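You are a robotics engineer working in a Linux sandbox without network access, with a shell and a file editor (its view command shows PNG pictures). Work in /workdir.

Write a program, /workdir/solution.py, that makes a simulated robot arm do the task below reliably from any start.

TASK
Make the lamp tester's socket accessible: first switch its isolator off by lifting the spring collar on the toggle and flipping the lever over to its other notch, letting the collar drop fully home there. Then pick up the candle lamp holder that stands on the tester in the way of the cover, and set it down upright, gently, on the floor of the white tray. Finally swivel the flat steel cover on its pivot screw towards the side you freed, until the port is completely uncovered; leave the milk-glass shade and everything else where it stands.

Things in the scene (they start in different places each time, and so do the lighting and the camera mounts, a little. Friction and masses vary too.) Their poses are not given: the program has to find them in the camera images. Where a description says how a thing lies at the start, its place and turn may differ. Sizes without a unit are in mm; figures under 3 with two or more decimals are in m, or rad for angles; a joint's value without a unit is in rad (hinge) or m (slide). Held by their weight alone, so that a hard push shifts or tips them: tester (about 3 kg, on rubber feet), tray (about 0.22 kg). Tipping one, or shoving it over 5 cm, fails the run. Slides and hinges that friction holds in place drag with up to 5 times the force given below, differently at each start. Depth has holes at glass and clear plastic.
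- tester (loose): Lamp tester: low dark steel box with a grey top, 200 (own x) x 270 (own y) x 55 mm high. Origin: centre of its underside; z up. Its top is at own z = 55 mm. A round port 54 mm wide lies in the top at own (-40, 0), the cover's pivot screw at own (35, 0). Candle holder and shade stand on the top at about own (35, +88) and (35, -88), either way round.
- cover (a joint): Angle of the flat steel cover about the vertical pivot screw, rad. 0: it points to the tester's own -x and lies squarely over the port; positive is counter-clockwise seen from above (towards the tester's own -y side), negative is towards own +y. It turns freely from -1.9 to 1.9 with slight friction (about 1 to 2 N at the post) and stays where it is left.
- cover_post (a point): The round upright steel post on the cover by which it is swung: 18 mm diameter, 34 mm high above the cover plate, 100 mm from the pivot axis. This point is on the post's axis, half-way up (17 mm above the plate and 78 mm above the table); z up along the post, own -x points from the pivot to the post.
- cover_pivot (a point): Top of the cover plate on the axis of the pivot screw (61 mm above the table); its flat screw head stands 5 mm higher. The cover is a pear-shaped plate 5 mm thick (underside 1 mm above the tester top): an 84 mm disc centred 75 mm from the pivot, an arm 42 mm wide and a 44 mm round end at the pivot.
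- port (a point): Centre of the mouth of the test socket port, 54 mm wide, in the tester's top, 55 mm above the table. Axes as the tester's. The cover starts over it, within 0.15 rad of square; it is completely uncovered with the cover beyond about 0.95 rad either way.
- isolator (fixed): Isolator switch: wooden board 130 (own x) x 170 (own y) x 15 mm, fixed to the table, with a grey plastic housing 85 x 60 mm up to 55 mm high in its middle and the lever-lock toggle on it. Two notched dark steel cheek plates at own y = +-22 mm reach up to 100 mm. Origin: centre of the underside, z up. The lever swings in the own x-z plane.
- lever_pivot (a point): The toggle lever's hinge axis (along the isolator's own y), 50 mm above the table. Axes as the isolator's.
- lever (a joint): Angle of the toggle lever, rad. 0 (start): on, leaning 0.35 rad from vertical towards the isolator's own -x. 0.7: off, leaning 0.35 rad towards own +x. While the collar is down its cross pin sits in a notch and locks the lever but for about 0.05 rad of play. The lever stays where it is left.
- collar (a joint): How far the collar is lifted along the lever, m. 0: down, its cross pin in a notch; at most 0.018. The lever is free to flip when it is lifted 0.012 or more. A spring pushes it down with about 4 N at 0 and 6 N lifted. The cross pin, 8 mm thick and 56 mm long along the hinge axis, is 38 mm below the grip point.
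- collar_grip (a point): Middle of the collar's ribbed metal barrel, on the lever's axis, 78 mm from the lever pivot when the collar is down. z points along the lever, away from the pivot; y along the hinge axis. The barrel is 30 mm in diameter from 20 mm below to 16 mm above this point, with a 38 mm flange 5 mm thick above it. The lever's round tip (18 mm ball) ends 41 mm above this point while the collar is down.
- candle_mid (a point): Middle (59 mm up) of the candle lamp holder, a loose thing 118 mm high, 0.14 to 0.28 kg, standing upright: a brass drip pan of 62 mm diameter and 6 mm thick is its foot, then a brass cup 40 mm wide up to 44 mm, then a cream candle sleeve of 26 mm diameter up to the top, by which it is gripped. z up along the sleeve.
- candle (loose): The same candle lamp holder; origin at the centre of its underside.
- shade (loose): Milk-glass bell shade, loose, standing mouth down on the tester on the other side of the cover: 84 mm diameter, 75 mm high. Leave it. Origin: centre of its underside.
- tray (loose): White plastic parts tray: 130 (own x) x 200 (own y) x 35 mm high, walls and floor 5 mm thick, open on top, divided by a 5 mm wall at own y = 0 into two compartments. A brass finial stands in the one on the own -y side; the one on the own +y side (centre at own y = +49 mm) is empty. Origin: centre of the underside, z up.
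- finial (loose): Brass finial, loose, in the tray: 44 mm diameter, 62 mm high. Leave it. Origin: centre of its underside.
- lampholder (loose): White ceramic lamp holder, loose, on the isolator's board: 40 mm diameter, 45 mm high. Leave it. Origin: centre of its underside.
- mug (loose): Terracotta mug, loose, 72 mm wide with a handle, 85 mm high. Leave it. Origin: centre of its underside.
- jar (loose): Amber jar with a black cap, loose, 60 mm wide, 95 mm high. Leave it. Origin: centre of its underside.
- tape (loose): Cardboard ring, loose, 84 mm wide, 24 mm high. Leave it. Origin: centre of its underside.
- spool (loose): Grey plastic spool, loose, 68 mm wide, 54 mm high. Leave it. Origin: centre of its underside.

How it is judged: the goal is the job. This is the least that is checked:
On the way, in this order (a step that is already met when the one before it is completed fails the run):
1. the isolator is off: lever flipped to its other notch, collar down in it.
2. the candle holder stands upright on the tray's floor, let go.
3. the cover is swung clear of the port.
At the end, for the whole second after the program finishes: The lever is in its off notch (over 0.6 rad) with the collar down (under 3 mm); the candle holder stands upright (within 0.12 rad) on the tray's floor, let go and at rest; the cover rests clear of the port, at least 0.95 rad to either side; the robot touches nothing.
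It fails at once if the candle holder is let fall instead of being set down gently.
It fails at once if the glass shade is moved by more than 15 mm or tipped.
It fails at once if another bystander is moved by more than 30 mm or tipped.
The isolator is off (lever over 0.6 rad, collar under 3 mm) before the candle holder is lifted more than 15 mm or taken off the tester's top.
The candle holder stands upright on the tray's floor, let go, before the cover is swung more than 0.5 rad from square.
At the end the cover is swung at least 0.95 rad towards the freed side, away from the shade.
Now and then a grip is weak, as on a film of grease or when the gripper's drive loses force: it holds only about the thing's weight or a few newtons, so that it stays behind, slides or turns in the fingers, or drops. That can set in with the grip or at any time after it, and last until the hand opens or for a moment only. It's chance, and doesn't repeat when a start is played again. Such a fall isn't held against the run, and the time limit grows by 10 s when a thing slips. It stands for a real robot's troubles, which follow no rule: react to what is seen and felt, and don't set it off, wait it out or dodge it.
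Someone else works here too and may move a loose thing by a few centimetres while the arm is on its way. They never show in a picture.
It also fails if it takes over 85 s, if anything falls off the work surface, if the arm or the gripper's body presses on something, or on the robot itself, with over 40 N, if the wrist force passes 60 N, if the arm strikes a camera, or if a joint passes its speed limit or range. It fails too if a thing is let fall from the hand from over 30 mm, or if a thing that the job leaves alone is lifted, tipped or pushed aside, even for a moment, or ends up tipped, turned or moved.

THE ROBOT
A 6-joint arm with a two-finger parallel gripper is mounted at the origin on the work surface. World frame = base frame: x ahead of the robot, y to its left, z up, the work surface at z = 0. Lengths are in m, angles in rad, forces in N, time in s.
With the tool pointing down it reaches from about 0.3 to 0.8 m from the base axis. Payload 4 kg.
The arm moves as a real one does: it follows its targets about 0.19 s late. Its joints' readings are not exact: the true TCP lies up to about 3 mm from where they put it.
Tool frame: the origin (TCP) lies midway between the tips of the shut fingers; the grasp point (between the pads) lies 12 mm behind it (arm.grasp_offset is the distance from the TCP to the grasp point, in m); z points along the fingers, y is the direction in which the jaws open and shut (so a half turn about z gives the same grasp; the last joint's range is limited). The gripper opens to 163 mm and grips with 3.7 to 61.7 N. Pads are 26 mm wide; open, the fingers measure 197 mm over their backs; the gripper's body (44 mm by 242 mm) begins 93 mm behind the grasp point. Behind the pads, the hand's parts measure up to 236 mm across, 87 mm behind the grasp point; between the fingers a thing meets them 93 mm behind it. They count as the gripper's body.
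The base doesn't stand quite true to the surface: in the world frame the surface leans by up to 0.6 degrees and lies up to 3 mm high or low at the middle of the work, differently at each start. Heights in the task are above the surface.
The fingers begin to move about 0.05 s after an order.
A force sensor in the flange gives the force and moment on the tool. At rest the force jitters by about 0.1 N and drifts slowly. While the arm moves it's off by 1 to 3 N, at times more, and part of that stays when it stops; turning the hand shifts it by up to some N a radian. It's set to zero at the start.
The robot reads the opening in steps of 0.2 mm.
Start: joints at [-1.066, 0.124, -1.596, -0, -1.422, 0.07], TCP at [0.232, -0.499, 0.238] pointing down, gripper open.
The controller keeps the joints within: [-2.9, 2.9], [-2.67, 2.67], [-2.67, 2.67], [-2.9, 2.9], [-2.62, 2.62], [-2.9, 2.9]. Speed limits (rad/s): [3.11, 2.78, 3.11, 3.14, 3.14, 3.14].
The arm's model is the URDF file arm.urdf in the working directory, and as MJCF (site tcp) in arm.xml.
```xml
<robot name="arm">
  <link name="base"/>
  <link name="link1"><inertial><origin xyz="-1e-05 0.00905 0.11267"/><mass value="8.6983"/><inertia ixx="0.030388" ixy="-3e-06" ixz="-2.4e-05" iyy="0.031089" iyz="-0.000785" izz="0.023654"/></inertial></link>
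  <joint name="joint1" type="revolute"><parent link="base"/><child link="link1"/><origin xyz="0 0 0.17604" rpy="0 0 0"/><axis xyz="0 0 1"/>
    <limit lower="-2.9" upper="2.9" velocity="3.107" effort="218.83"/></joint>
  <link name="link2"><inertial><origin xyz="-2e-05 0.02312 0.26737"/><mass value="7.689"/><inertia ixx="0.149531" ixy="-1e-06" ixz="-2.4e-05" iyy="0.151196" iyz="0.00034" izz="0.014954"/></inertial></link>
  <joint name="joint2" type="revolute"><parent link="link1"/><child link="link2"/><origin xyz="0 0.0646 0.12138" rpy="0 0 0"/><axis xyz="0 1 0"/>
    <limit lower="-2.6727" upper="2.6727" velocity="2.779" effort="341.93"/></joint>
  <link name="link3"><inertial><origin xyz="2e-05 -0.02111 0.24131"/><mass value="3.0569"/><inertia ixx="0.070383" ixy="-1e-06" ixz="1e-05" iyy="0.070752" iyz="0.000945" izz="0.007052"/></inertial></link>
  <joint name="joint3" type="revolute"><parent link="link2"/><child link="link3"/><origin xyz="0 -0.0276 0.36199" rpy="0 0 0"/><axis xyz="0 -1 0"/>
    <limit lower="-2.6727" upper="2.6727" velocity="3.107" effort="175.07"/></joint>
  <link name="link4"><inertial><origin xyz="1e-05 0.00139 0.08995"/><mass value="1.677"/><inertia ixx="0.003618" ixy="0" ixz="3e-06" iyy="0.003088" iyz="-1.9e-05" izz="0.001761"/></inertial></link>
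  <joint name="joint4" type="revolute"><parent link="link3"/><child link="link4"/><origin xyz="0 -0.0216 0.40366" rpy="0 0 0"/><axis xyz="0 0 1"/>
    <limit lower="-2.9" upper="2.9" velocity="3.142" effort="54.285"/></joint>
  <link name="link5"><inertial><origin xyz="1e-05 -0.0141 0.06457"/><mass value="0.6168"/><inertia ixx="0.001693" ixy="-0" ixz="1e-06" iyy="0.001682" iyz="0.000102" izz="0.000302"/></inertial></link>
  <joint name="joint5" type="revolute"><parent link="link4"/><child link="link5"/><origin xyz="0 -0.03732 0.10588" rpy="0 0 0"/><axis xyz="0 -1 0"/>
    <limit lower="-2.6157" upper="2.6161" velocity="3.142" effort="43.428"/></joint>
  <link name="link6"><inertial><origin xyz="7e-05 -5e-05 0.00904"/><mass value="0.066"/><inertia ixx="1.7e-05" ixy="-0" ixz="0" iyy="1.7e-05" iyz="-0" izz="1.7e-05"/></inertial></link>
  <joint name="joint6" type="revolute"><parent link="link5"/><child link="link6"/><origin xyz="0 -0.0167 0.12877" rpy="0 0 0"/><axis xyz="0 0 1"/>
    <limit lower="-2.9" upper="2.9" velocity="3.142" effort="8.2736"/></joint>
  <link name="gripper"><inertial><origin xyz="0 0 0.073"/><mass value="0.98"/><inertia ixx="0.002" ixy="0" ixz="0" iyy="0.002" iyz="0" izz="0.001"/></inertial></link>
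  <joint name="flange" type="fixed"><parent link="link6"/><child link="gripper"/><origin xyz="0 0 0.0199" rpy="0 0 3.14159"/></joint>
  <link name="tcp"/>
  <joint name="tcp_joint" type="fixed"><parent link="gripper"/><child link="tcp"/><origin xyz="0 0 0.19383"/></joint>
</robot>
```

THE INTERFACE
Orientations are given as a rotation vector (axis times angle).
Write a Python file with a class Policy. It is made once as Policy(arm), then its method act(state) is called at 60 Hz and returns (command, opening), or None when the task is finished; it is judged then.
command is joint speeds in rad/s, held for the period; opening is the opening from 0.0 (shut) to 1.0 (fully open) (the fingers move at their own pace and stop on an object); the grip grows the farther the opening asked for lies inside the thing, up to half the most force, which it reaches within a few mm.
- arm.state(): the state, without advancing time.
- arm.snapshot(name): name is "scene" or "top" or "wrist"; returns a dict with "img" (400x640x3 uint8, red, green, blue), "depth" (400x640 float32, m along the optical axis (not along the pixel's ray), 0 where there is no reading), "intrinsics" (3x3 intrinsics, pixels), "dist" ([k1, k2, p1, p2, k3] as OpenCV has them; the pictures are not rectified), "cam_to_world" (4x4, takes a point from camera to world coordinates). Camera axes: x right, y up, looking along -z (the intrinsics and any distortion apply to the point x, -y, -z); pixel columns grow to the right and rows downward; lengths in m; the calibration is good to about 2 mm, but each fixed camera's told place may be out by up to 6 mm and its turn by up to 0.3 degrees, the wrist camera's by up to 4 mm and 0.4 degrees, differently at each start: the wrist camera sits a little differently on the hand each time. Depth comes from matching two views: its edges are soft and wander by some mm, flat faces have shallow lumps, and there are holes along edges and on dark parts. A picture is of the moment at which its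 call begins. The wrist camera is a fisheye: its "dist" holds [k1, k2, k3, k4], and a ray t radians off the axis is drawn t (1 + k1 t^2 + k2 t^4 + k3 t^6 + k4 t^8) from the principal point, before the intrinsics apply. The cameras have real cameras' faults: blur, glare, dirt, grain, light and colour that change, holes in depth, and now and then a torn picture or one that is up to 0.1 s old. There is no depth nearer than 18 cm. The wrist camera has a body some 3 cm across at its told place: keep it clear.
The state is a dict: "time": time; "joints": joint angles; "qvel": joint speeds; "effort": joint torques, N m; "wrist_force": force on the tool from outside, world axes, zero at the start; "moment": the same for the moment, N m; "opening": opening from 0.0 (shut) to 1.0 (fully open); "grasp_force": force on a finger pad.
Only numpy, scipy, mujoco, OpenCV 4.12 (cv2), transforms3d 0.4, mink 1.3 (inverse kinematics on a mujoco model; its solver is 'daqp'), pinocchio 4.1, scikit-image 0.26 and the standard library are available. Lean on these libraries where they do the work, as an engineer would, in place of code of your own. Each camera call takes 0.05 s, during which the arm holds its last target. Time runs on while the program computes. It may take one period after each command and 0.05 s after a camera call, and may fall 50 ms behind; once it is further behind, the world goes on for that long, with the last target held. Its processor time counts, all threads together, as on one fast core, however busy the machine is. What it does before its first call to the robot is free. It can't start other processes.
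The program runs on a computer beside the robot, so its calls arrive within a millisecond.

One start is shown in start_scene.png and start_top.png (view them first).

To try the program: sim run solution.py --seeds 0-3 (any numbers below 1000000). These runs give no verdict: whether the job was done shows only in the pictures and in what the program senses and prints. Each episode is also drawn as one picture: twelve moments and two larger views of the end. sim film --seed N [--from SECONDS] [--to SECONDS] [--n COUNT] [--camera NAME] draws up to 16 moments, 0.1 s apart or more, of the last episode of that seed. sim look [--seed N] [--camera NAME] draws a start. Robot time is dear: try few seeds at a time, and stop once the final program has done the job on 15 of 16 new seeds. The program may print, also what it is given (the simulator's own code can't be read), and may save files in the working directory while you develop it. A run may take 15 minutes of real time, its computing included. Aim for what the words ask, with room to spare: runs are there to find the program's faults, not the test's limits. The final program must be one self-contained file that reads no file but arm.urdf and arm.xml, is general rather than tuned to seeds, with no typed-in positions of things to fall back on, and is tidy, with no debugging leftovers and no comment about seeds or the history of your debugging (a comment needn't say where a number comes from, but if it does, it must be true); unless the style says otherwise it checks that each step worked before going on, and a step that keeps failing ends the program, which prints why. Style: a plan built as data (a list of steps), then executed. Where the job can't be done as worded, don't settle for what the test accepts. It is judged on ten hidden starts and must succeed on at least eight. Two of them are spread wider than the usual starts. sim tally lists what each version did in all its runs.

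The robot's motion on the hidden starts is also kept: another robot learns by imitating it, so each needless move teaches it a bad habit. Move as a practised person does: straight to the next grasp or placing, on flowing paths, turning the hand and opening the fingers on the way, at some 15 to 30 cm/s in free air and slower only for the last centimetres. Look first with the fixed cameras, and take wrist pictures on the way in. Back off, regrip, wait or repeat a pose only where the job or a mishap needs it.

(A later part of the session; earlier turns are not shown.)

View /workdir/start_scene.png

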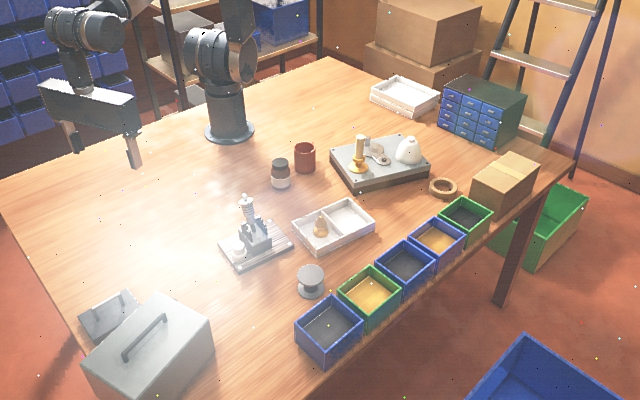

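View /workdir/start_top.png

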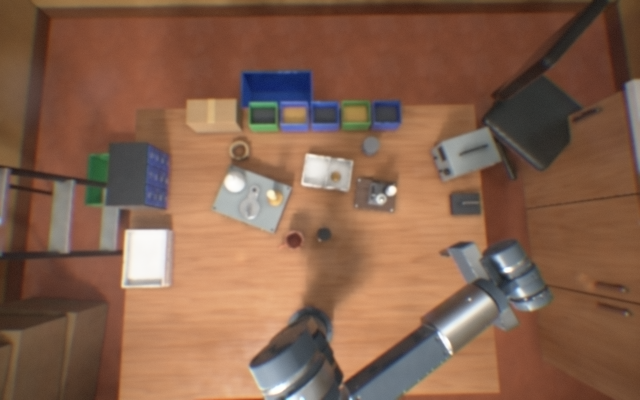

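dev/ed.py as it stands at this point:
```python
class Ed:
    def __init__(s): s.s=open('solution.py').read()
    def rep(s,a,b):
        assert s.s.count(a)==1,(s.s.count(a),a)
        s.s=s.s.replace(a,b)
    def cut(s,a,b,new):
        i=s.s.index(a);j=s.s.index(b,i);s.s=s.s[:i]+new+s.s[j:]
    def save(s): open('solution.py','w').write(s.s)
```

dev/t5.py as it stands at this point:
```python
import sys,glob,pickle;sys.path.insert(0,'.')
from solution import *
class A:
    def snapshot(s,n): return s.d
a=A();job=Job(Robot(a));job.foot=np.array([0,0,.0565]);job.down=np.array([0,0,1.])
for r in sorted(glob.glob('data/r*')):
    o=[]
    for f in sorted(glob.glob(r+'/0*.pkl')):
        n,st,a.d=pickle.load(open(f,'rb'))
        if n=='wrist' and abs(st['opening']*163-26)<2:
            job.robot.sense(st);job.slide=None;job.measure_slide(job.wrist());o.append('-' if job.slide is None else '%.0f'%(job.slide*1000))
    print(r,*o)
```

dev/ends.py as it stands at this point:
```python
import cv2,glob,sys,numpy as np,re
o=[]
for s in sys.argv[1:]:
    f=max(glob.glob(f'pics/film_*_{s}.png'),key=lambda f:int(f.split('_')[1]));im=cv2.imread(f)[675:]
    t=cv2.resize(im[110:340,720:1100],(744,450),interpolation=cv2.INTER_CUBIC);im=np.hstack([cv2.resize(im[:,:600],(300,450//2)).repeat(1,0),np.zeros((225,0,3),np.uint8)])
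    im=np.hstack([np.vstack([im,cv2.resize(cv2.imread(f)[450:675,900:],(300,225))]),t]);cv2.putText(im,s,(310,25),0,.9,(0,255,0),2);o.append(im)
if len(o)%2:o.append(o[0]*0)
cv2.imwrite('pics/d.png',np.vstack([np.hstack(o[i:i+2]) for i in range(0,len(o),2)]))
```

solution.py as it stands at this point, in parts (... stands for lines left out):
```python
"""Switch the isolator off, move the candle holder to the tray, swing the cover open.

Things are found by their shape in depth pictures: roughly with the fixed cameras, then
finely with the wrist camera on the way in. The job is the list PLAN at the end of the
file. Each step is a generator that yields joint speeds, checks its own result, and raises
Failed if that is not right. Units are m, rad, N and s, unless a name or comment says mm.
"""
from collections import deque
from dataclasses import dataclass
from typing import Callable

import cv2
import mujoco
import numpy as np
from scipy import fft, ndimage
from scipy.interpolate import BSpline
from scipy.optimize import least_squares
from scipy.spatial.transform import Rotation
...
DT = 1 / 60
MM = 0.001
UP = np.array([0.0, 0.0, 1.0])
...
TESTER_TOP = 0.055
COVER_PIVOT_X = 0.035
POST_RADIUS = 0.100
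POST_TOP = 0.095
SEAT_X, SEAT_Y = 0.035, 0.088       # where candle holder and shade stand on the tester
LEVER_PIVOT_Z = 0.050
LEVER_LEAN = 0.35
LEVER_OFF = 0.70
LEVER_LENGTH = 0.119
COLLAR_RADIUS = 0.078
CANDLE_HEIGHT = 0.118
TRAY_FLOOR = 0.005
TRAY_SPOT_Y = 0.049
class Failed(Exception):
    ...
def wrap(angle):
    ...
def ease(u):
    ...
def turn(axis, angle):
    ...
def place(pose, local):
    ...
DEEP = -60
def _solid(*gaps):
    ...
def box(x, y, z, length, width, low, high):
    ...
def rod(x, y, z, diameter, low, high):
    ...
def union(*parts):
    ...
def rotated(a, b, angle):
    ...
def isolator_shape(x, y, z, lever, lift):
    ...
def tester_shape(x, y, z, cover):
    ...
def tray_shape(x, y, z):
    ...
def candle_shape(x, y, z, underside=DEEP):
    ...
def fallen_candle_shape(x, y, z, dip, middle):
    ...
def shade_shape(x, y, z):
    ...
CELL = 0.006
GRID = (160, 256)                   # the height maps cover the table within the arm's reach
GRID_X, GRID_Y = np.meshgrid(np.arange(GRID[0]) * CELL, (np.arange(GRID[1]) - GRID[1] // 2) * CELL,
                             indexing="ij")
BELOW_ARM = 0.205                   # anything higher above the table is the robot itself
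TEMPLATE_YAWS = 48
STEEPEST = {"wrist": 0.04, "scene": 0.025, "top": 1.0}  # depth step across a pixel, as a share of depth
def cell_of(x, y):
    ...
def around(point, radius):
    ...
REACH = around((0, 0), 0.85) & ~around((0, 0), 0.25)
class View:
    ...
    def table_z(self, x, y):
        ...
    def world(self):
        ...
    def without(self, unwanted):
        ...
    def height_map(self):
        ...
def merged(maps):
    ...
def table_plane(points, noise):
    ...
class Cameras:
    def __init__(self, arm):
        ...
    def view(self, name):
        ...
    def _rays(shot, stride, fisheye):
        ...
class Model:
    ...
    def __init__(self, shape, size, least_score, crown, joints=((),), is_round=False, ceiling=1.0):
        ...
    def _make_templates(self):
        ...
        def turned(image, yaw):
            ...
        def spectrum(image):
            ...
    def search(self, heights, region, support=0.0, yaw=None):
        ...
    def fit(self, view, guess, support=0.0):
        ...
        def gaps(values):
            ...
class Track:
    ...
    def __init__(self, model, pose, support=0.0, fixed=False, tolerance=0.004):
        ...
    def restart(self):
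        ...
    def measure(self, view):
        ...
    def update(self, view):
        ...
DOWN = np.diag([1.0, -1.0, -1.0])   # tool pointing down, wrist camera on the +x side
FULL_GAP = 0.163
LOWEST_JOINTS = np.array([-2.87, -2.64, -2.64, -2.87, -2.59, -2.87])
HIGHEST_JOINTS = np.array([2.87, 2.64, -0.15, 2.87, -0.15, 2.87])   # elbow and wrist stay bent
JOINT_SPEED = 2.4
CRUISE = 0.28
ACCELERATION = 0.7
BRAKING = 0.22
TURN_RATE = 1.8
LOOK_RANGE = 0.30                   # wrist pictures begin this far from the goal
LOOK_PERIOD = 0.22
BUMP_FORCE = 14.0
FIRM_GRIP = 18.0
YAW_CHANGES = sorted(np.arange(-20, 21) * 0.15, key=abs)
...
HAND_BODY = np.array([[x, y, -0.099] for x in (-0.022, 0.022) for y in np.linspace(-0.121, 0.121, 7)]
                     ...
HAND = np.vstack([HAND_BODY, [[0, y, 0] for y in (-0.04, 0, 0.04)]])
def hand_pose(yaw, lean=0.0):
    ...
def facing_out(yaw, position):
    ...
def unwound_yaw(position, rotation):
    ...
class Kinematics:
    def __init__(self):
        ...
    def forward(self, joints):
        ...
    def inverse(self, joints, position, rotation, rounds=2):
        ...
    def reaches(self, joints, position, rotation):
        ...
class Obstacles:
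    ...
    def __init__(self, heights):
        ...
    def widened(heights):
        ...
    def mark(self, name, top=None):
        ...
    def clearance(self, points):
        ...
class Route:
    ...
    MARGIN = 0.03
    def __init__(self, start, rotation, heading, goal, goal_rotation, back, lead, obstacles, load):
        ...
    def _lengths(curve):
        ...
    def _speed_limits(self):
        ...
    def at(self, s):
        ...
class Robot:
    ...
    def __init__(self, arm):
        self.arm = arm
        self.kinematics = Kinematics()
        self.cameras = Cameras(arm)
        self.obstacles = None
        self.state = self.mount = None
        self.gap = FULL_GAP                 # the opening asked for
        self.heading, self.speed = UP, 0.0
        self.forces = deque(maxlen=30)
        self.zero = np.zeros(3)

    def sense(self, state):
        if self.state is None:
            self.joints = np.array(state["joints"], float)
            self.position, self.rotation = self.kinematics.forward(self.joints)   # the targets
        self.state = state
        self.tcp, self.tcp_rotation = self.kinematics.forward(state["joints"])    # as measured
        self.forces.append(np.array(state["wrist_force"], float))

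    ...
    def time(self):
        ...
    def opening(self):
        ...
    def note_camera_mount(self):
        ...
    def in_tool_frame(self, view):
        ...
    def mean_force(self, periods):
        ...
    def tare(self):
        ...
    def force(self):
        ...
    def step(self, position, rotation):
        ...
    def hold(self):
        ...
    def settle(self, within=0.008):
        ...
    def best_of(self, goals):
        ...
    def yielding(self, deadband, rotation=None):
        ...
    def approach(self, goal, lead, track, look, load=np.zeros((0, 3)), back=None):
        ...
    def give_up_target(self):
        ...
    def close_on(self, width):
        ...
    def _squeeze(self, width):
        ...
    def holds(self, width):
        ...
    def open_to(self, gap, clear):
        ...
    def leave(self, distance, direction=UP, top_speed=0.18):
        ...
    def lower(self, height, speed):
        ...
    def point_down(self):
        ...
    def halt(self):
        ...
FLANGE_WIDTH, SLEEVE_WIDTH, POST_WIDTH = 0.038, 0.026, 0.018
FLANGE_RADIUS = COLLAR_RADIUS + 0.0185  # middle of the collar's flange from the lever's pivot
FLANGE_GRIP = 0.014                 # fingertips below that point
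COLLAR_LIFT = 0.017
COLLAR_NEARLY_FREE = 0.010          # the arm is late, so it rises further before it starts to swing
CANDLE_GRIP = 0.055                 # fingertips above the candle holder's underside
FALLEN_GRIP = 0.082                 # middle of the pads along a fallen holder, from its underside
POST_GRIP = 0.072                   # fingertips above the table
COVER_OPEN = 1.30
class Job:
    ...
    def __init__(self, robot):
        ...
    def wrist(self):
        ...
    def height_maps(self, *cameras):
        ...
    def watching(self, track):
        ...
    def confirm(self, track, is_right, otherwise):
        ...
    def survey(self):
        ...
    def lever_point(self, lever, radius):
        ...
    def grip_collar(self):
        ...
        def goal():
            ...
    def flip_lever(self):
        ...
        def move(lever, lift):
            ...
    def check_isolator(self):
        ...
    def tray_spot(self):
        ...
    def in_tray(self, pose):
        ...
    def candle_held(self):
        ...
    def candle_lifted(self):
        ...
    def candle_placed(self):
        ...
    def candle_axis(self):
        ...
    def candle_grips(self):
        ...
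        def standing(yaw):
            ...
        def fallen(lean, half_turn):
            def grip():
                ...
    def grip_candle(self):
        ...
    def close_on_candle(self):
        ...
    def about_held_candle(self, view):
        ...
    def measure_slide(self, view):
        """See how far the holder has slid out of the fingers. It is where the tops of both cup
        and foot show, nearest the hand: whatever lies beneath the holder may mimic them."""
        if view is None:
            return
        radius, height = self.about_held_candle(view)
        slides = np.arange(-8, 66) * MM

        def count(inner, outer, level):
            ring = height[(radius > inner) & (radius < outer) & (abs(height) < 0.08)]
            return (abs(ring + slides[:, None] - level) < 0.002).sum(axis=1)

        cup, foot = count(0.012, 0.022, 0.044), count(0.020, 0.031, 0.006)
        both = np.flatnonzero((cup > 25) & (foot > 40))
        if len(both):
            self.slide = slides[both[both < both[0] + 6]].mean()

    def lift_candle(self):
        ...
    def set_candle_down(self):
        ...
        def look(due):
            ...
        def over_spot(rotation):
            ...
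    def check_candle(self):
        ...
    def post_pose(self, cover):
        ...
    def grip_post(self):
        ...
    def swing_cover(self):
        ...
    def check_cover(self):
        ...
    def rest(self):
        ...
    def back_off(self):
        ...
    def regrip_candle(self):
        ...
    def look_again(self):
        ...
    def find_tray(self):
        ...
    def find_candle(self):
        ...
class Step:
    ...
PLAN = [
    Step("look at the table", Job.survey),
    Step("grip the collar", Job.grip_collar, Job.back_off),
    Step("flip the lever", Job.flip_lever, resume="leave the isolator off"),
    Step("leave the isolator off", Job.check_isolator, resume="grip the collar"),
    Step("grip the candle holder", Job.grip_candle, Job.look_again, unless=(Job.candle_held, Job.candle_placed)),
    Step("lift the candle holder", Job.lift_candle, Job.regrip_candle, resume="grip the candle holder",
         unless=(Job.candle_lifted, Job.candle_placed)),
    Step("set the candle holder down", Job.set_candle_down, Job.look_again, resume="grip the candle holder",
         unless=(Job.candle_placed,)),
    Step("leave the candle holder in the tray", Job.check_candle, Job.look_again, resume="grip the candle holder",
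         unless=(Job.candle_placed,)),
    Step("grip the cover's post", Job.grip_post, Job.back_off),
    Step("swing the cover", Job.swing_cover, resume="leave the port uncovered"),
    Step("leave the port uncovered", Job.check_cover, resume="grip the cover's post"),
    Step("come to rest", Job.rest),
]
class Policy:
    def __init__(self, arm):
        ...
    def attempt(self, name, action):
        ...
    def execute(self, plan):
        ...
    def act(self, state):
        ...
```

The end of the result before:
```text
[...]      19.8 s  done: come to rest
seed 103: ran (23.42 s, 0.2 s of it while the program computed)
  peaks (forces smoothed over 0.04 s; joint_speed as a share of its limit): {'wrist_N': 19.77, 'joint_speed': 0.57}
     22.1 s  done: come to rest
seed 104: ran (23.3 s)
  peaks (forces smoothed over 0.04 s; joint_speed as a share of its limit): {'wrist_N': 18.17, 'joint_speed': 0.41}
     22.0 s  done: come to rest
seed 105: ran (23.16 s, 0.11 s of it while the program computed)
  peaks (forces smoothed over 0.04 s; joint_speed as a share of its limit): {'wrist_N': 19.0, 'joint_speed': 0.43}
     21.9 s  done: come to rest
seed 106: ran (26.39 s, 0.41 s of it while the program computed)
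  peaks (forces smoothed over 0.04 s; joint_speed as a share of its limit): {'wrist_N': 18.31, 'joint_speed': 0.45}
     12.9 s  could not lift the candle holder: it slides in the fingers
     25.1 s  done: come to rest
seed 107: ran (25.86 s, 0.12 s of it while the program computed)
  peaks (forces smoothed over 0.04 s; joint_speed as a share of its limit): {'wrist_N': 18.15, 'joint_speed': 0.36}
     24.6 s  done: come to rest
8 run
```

```bash
cd /workdir; cat > dev/e10.py <<'E'
from ed import *
e=Ed()
e.rep("np.arange(-8, 66)","np.arange(-14, 66)")
e.rep("""        self.state = self.mount = None
""","""        self.state = self.mount = None
        self.joints = self.position = self.rotation = None      # the targets
        self.tcp = self.tcp_rotation = None                     # the tool's pose as measured
""")
e.rep("forward(self.joints)   # the targets","forward(self.joints)")
e.rep('forward(state["joints"])    # as measured','forward(state["joints"])')
e.rep("""file. Each step is a generator that yields joint speeds, checks its own result, and raises
Failed if that is not right. Units are m, rad, N and s, unless a name or comment says mm.
""","""file. Each step is a generator that yields joint speeds and raises Failed when what is seen
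or felt is not right. Units are m, rad, N and s, unless a name or comment says mm.
""")
e.save()
E
python dev/e10.py; python dev/t5.py | tail -22; sim run solution.py --seeds 200-207 > dev/f2.txt; sim run solution.py --seeds 208-215 >> dev/f2.txt; grep -v "done: [^c]\|drawn\|printed" dev/f2.txt
```

```text
seed 200: ran (24.79 s, 0.41 s of it while the program computed)
  peaks (forces smoothed over 0.04 s; joint_speed as a share of its limit): {'wrist_N': 22.84, 'joint_speed': 0.38}
     23.5 s  done: come to rest
seed 201: ran (22.13 s, 0.35 s of it while the program computed)
  peaks (forces smoothed over 0.04 s; joint_speed as a share of its limit): {'wrist_N': 16.46, 'joint_speed': 0.41}
     20.8 s  done: come to rest
seed 202: ran (21.96 s, 0.42 s of it while the program computed)
  peaks (forces smoothed over 0.04 s; joint_speed as a share of its limit): {'wrist_N': 13.62, 'joint_speed': 0.42}
     20.7 s  done: come to rest
seed 203: ran (21.94 s, 0.26 s of it while the program computed)
  peaks (forces smoothed over 0.04 s; joint_speed as a share of its limit): {'wrist_N': 16.53, 'joint_speed': 0.44}
     20.6 s  done: come to rest
seed 204: ran (24.45 s, 0.05 s of it while the program computed)
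  peaks (forces smoothed over 0.04 s; joint_speed as a share of its limit): {'wrist_N': 24.5, 'joint_speed': 0.44}
     23.1 s  done: come to rest
seed 205: ran (25.42 s, 0.08 s of it while the program computed)
  peaks (forces smoothed over 0.04 s; joint_speed as a share of its limit): {'wrist_N': 22.67, 'joint_speed': 0.4}
     24.1 s  done: come to rest
seed 206: ran (22.55 s, 0.17 s of it while the program computed)
  peaks (forces smoothed over 0.04 s; joint_speed as a share of its limit): {'wrist_N': 13.36, 'joint_speed': 0.43}
     21.2 s  done: come to rest
seed 207: ran (25.64 s, 0.34 s of it while the program computed)
  peaks (forces smoothed over 0.04 s; joint_speed as a share of its limit): {'wrist_N': 16.5, 'joint_speed': 0.47}
     24.3 s  done: come to rest
8 run
seed 208: ran (21.36 s, 0.19 s of it while the program computed)
  peaks (forces smoothed over 0.04 s; joint_speed as a share of its limit): {'wrist_N': 23.23, 'joint_speed': 0.45}
     20.1 s  done: come to rest
seed 209: ran (27.59 s, 0.23 s of it while the program computed)
  peaks (forces smoothed over 0.04 s; joint_speed as a share of its limit): {'wrist_N': 13.96, 'joint_speed': 0.42}
     26.3 s  done: come to rest
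seed 210: ran (22.81 s, 0.16 s of it while the program computed)
  peaks (forces smoothed over 0.04 s; joint_speed as a share of its limit): {'wrist_N': 17.75, 'joint_speed': 0.43}
     21.5 s  done: come to rest
seed 211: ran (21.05 s, 0.37 s of it while the program computed)
  peaks (forces smoothed over 0.04 s; joint_speed as a share of its limit): {'wrist_N': 12.91, 'joint_speed': 0.48}
     19.8 s  done: come to rest
seed 212: ran (21.59 s, 0.06 s of it while the program computed)
  peaks (forces smoothed over 0.04 s; joint_speed as a share of its limit): {'wrist_N': 14.51, 'joint_speed': 0.47}
     20.3 s  done: come to rest
seed 213: ran (23.87 s, 0.05 s of it while the program computed)
  peaks (forces smoothed over 0.04 s; joint_speed as a share of its limit): {'wrist_N': 19.5, 'joint_speed': 0.46}
     22.6 s  done: come to rest
seed 214: ran (23.73 s)
  peaks (forces smoothed over 0.04 s; joint_speed as a share of its limit): {'wrist_N': 20.56, 'joint_speed': 0.45}
     22.4 s  done: come to rest
seed 215: ran (23.42 s, 0.18 s of it while the program computed)
  peaks (forces smoothed over 0.04 s; joint_speed as a share of its limit): {'wrist_N': 17.79, 'joint_speed': 0.47}
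     22.1 s  done: come to rest
8 run
Traceback (most recent call last):
  File "/workdir/dev/t5.py", line 11, in <module>
    job.robot.sense(st);job.slide=None;job.measure_slide(job.wrist());o.append('-' if job.slide is None else '%.0f'%(job.slide*1000))
                                       ~~~~~~~~~~~~~~~~~^^^^^^^^^^^^^
  File "/workdir/solution.py", line 1001, in measure_slide
    radius, height = self.about_held_candle(view)
                     ~~~~~~~~~~~~~~~~~~~~~~^^^^^^
  File "/workdir/solution.py", line 992, in about_held_candle
    points = self.robot.in_tool_frame(view) - self.foot
             ~~~~~~~~~~~~~~~~~~~~~~~~^^^^^^
  File "/workdir/solution.py", line 578, in in_tool_frame
    tool = view.camera @ self.mount
           ~~~~~~~~~~~~^~~~~~~~~~~~
ValueError: matmul: Input operand 1 does not have enough dimensions (has 0, gufunc core with signature (n?,k),(k,m?)->(n?,m?) requires 1)
```

```bash
cd /workdir; cat > dev/ends2.py <<'E'
import cv2,glob,numpy as np
for part,seeds in (('a',range(200,208)),('b',range(208,216))):
  o=[]
  for s in seeds:
    im=cv2.imread(glob.glob(f'pics/film_*_{s}.png')[-1]);r=lambda a,w:cv2.resize(a,(w,300),interpolation=cv2.INTER_CUBIC)
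    a,b=im[0:225,0:300][50:190,50:260],im[450:675,900:1200][50:190,50:260]
    row=np.hstack([r(a,450),r(b,450),r(im[675:][130:310,740:1080],566),r(im[675:,:600],400)]);cv2.putText(row,str(s),(5,25),0,.9,(0,255,0),2);o.append(row)
  cv2.imwrite(f'pics/end_{part}.png',np.vstack(o))
E
python dev/ends2.py; sim tally solution.py; grep -n -i "seed\|debug\|pickle\|open(" solution.py
```

View /workdir/pics/end_a.png

View /workdir/pics/end_b.png

```text
versions 1-5: 21 runs
version 6, dev/logged.py: 8 runs, on seeds 4-11; peak wrist force 25 N, highest fall 0 mm, largest shift of a thing to be left alone 1 mm
version 7, dev/logged.py: 4 runs, on seeds 12-15; peak wrist force 19 N, highest fall 74 mm, largest shift of a thing to be left alone 2 mm
version 8, dev/logged.py: 3 runs, on seeds 12,14-15; peak wrist force 63 N, highest fall 73 mm, largest shift of a thing to be left alone 14 mm
version 9, dev/logged.py: 2 runs, on seeds 1,16; peak wrist force 19 N, highest fall 0 mm, largest shift of a thing to be left alone 0 mm
version 10, dev/logged.py: 3 runs, on seeds 12,14-15; peak wrist force 61 N, highest fall 74 mm, largest shift of a thing to be left alone 21 mm
version 11, dev/probe.py: 32 runs, on seeds 20-51; peak wrist force 0 N, highest fall 0 mm, largest shift of a thing to be left alone 0 mm
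version 12, dev/logged.py: 2 runs, on seeds 22,29; peak wrist force 20 N, highest fall 377 mm, largest shift of a thing to be left alone 11 mm
version 13, dev/logged.py: 8 runs, on seeds 21,28,30,34,37-38,42,46; peak wrist force 24 N, highest fall 0 mm, largest shift of a thing to be left alone 1 mm
version 14, dev/logged.py: 2 runs, on seeds 23-24; peak wrist force 22 N, highest fall 0 mm, largest shift of a thing to be left alone 0 mm
version 15, dev/logged.py: 1 runs, on seeds 22; peak wrist force 17 N, highest fall 0 mm, largest shift of a thing to be left alone 0 mm
version 16, solution.py: 8 runs, on seeds 100-107; peak wrist force 20 N, highest fall 0 mm, largest shift of a thing to be left alone 0 mm
version 17, solution.py as it stands: 16 runs, on seeds 200-215; peak wrist force 24 N, highest fall 0 mm, largest shift of a thing to be left alone 1 mm
```

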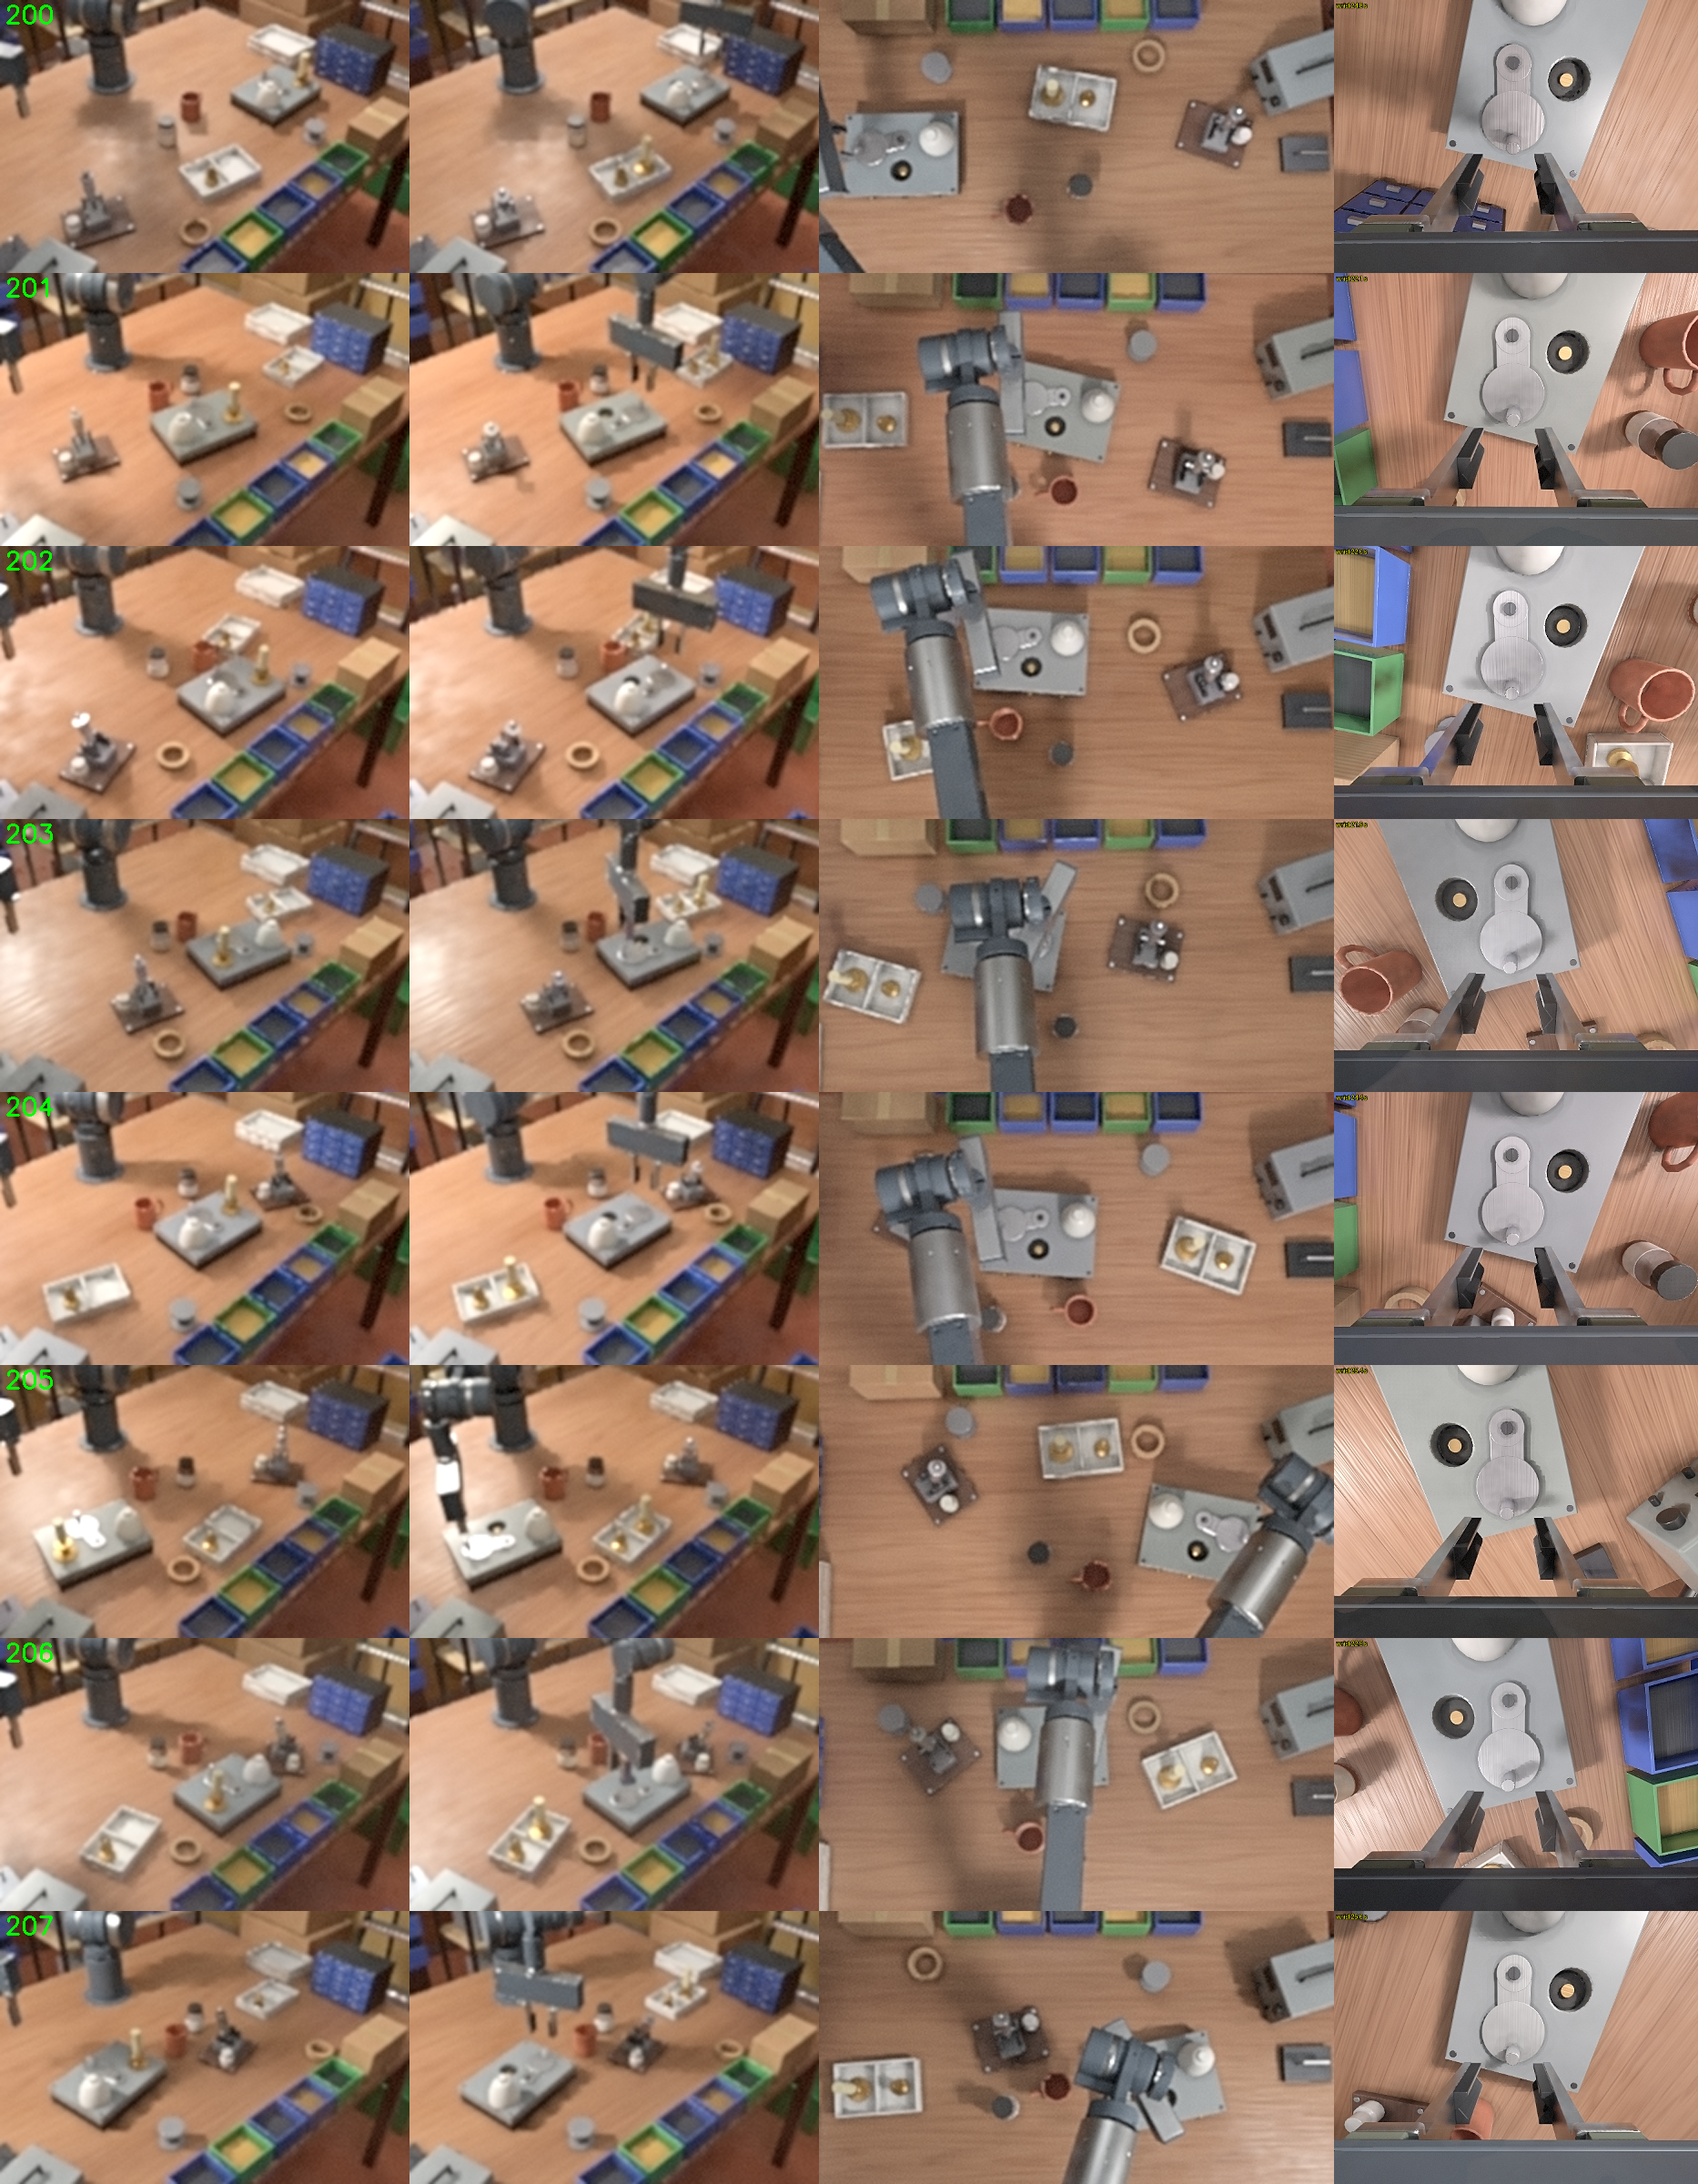

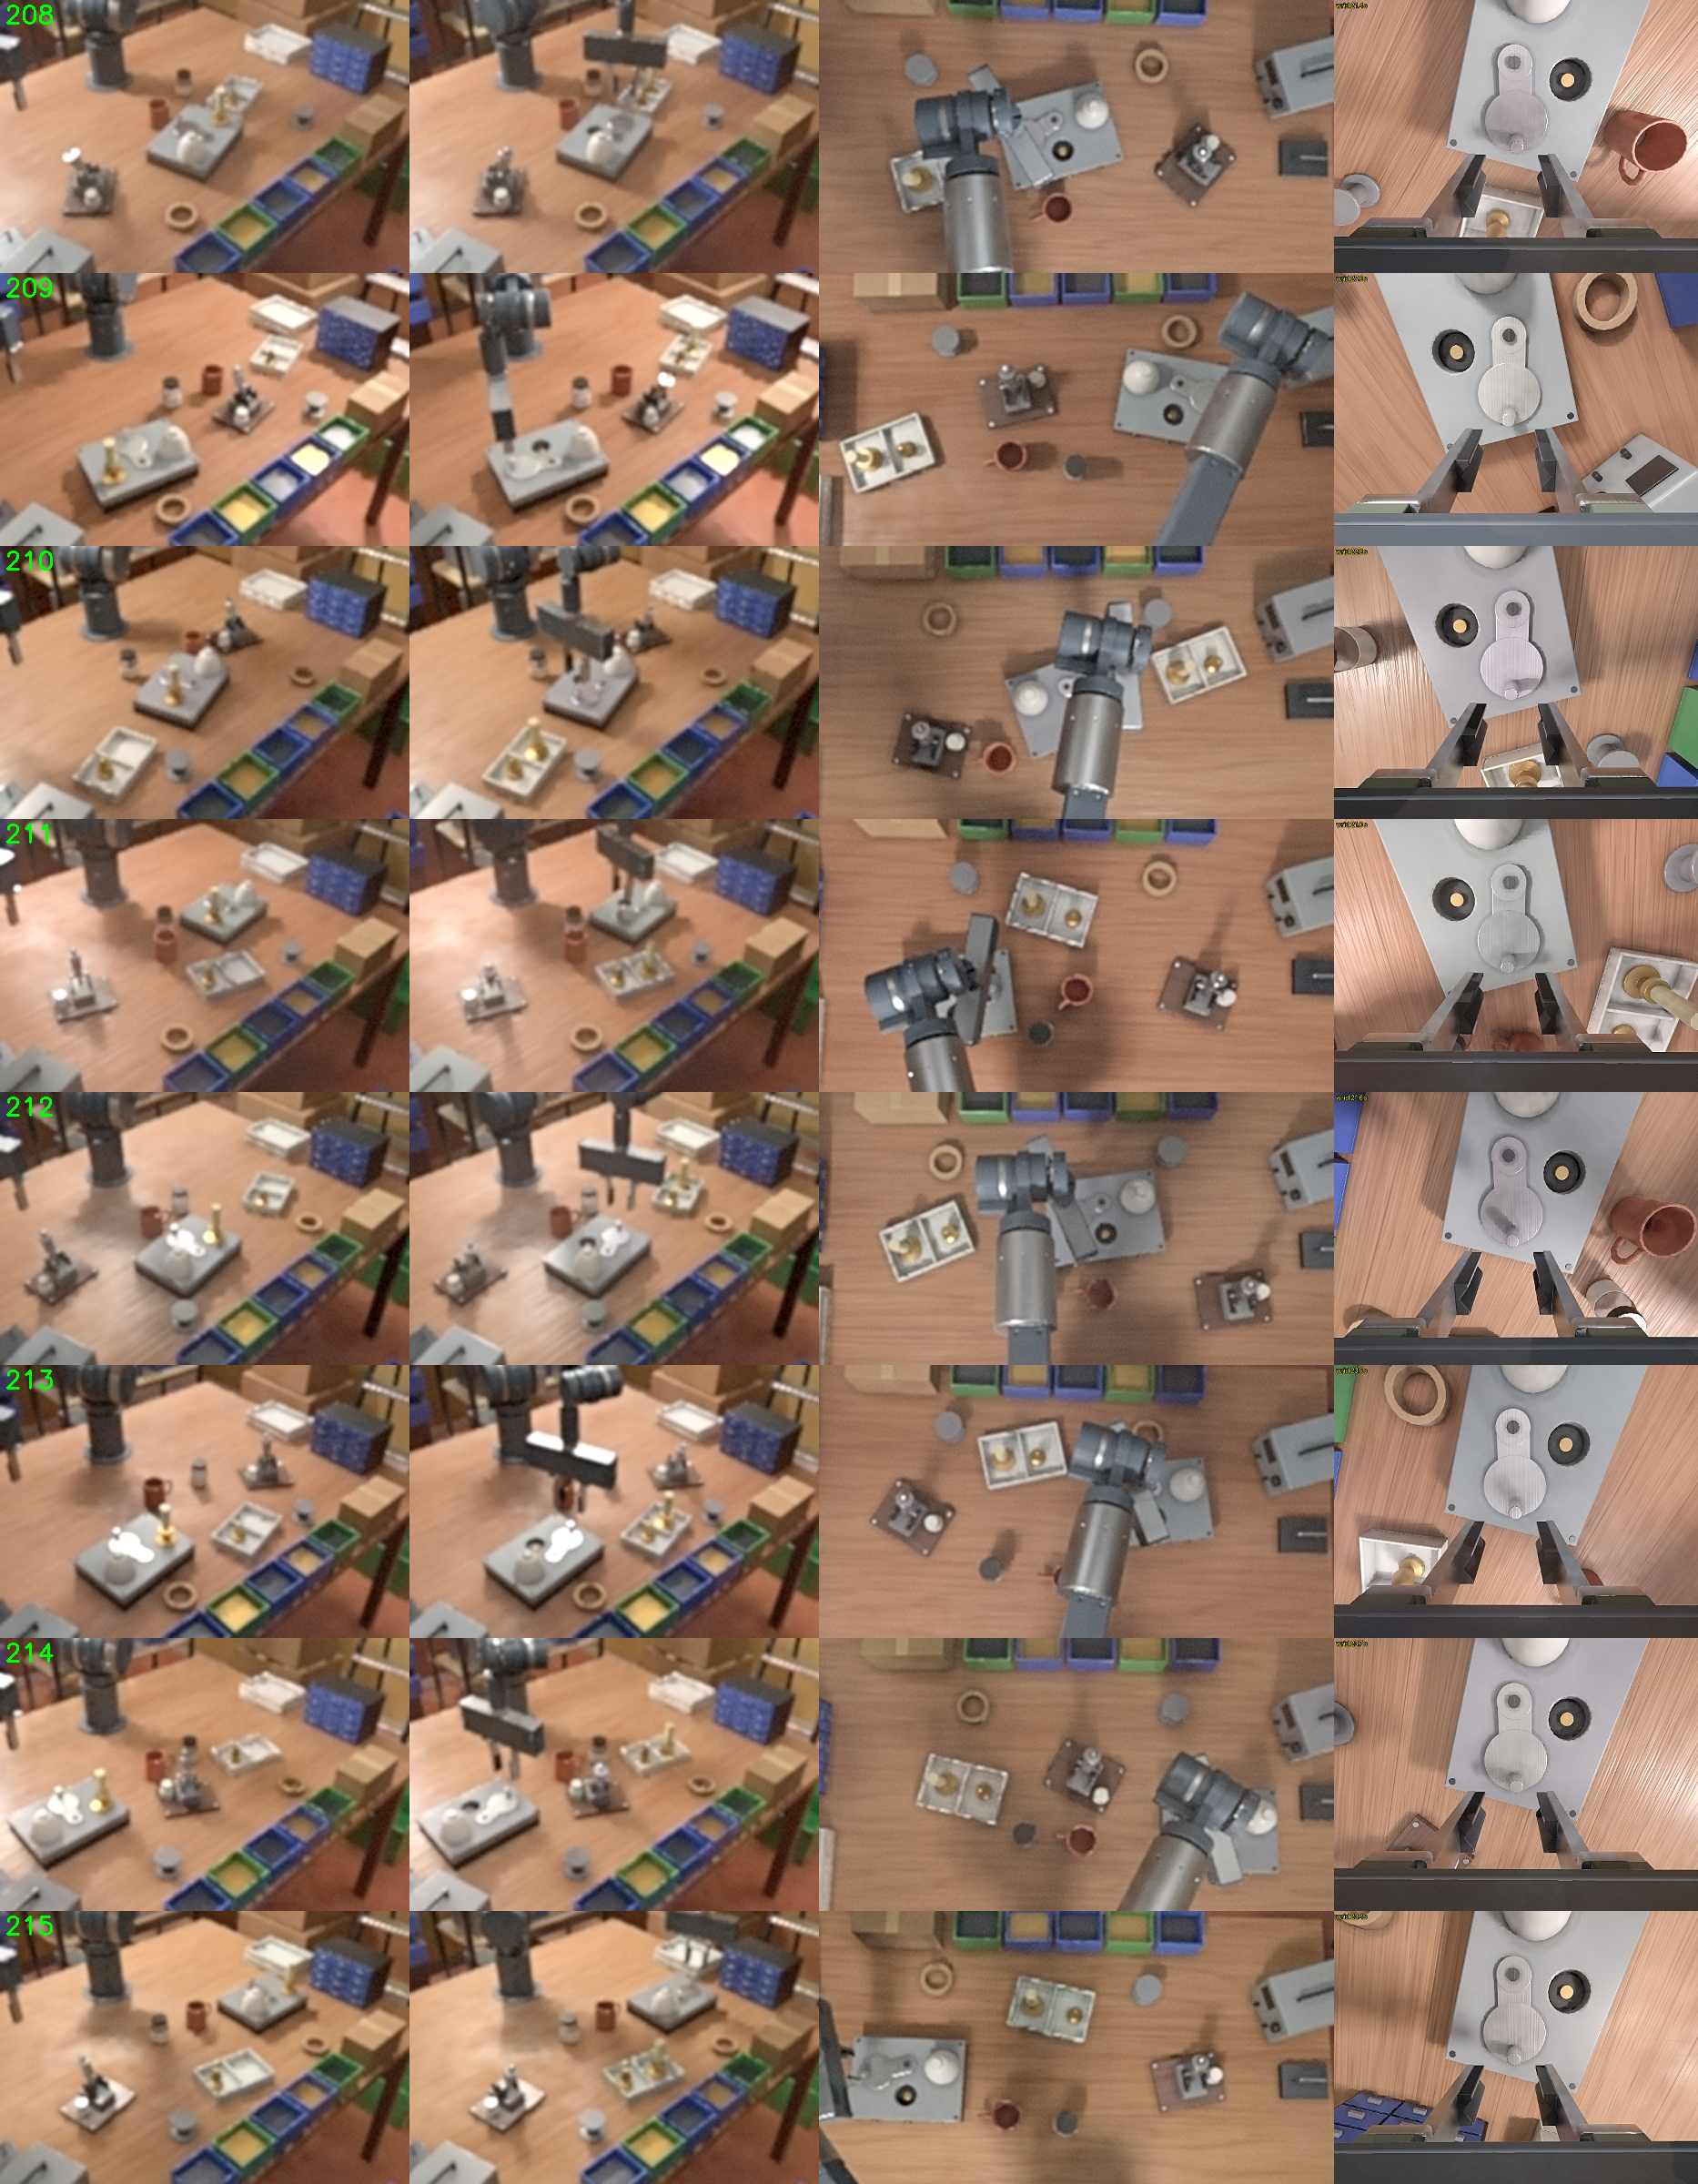

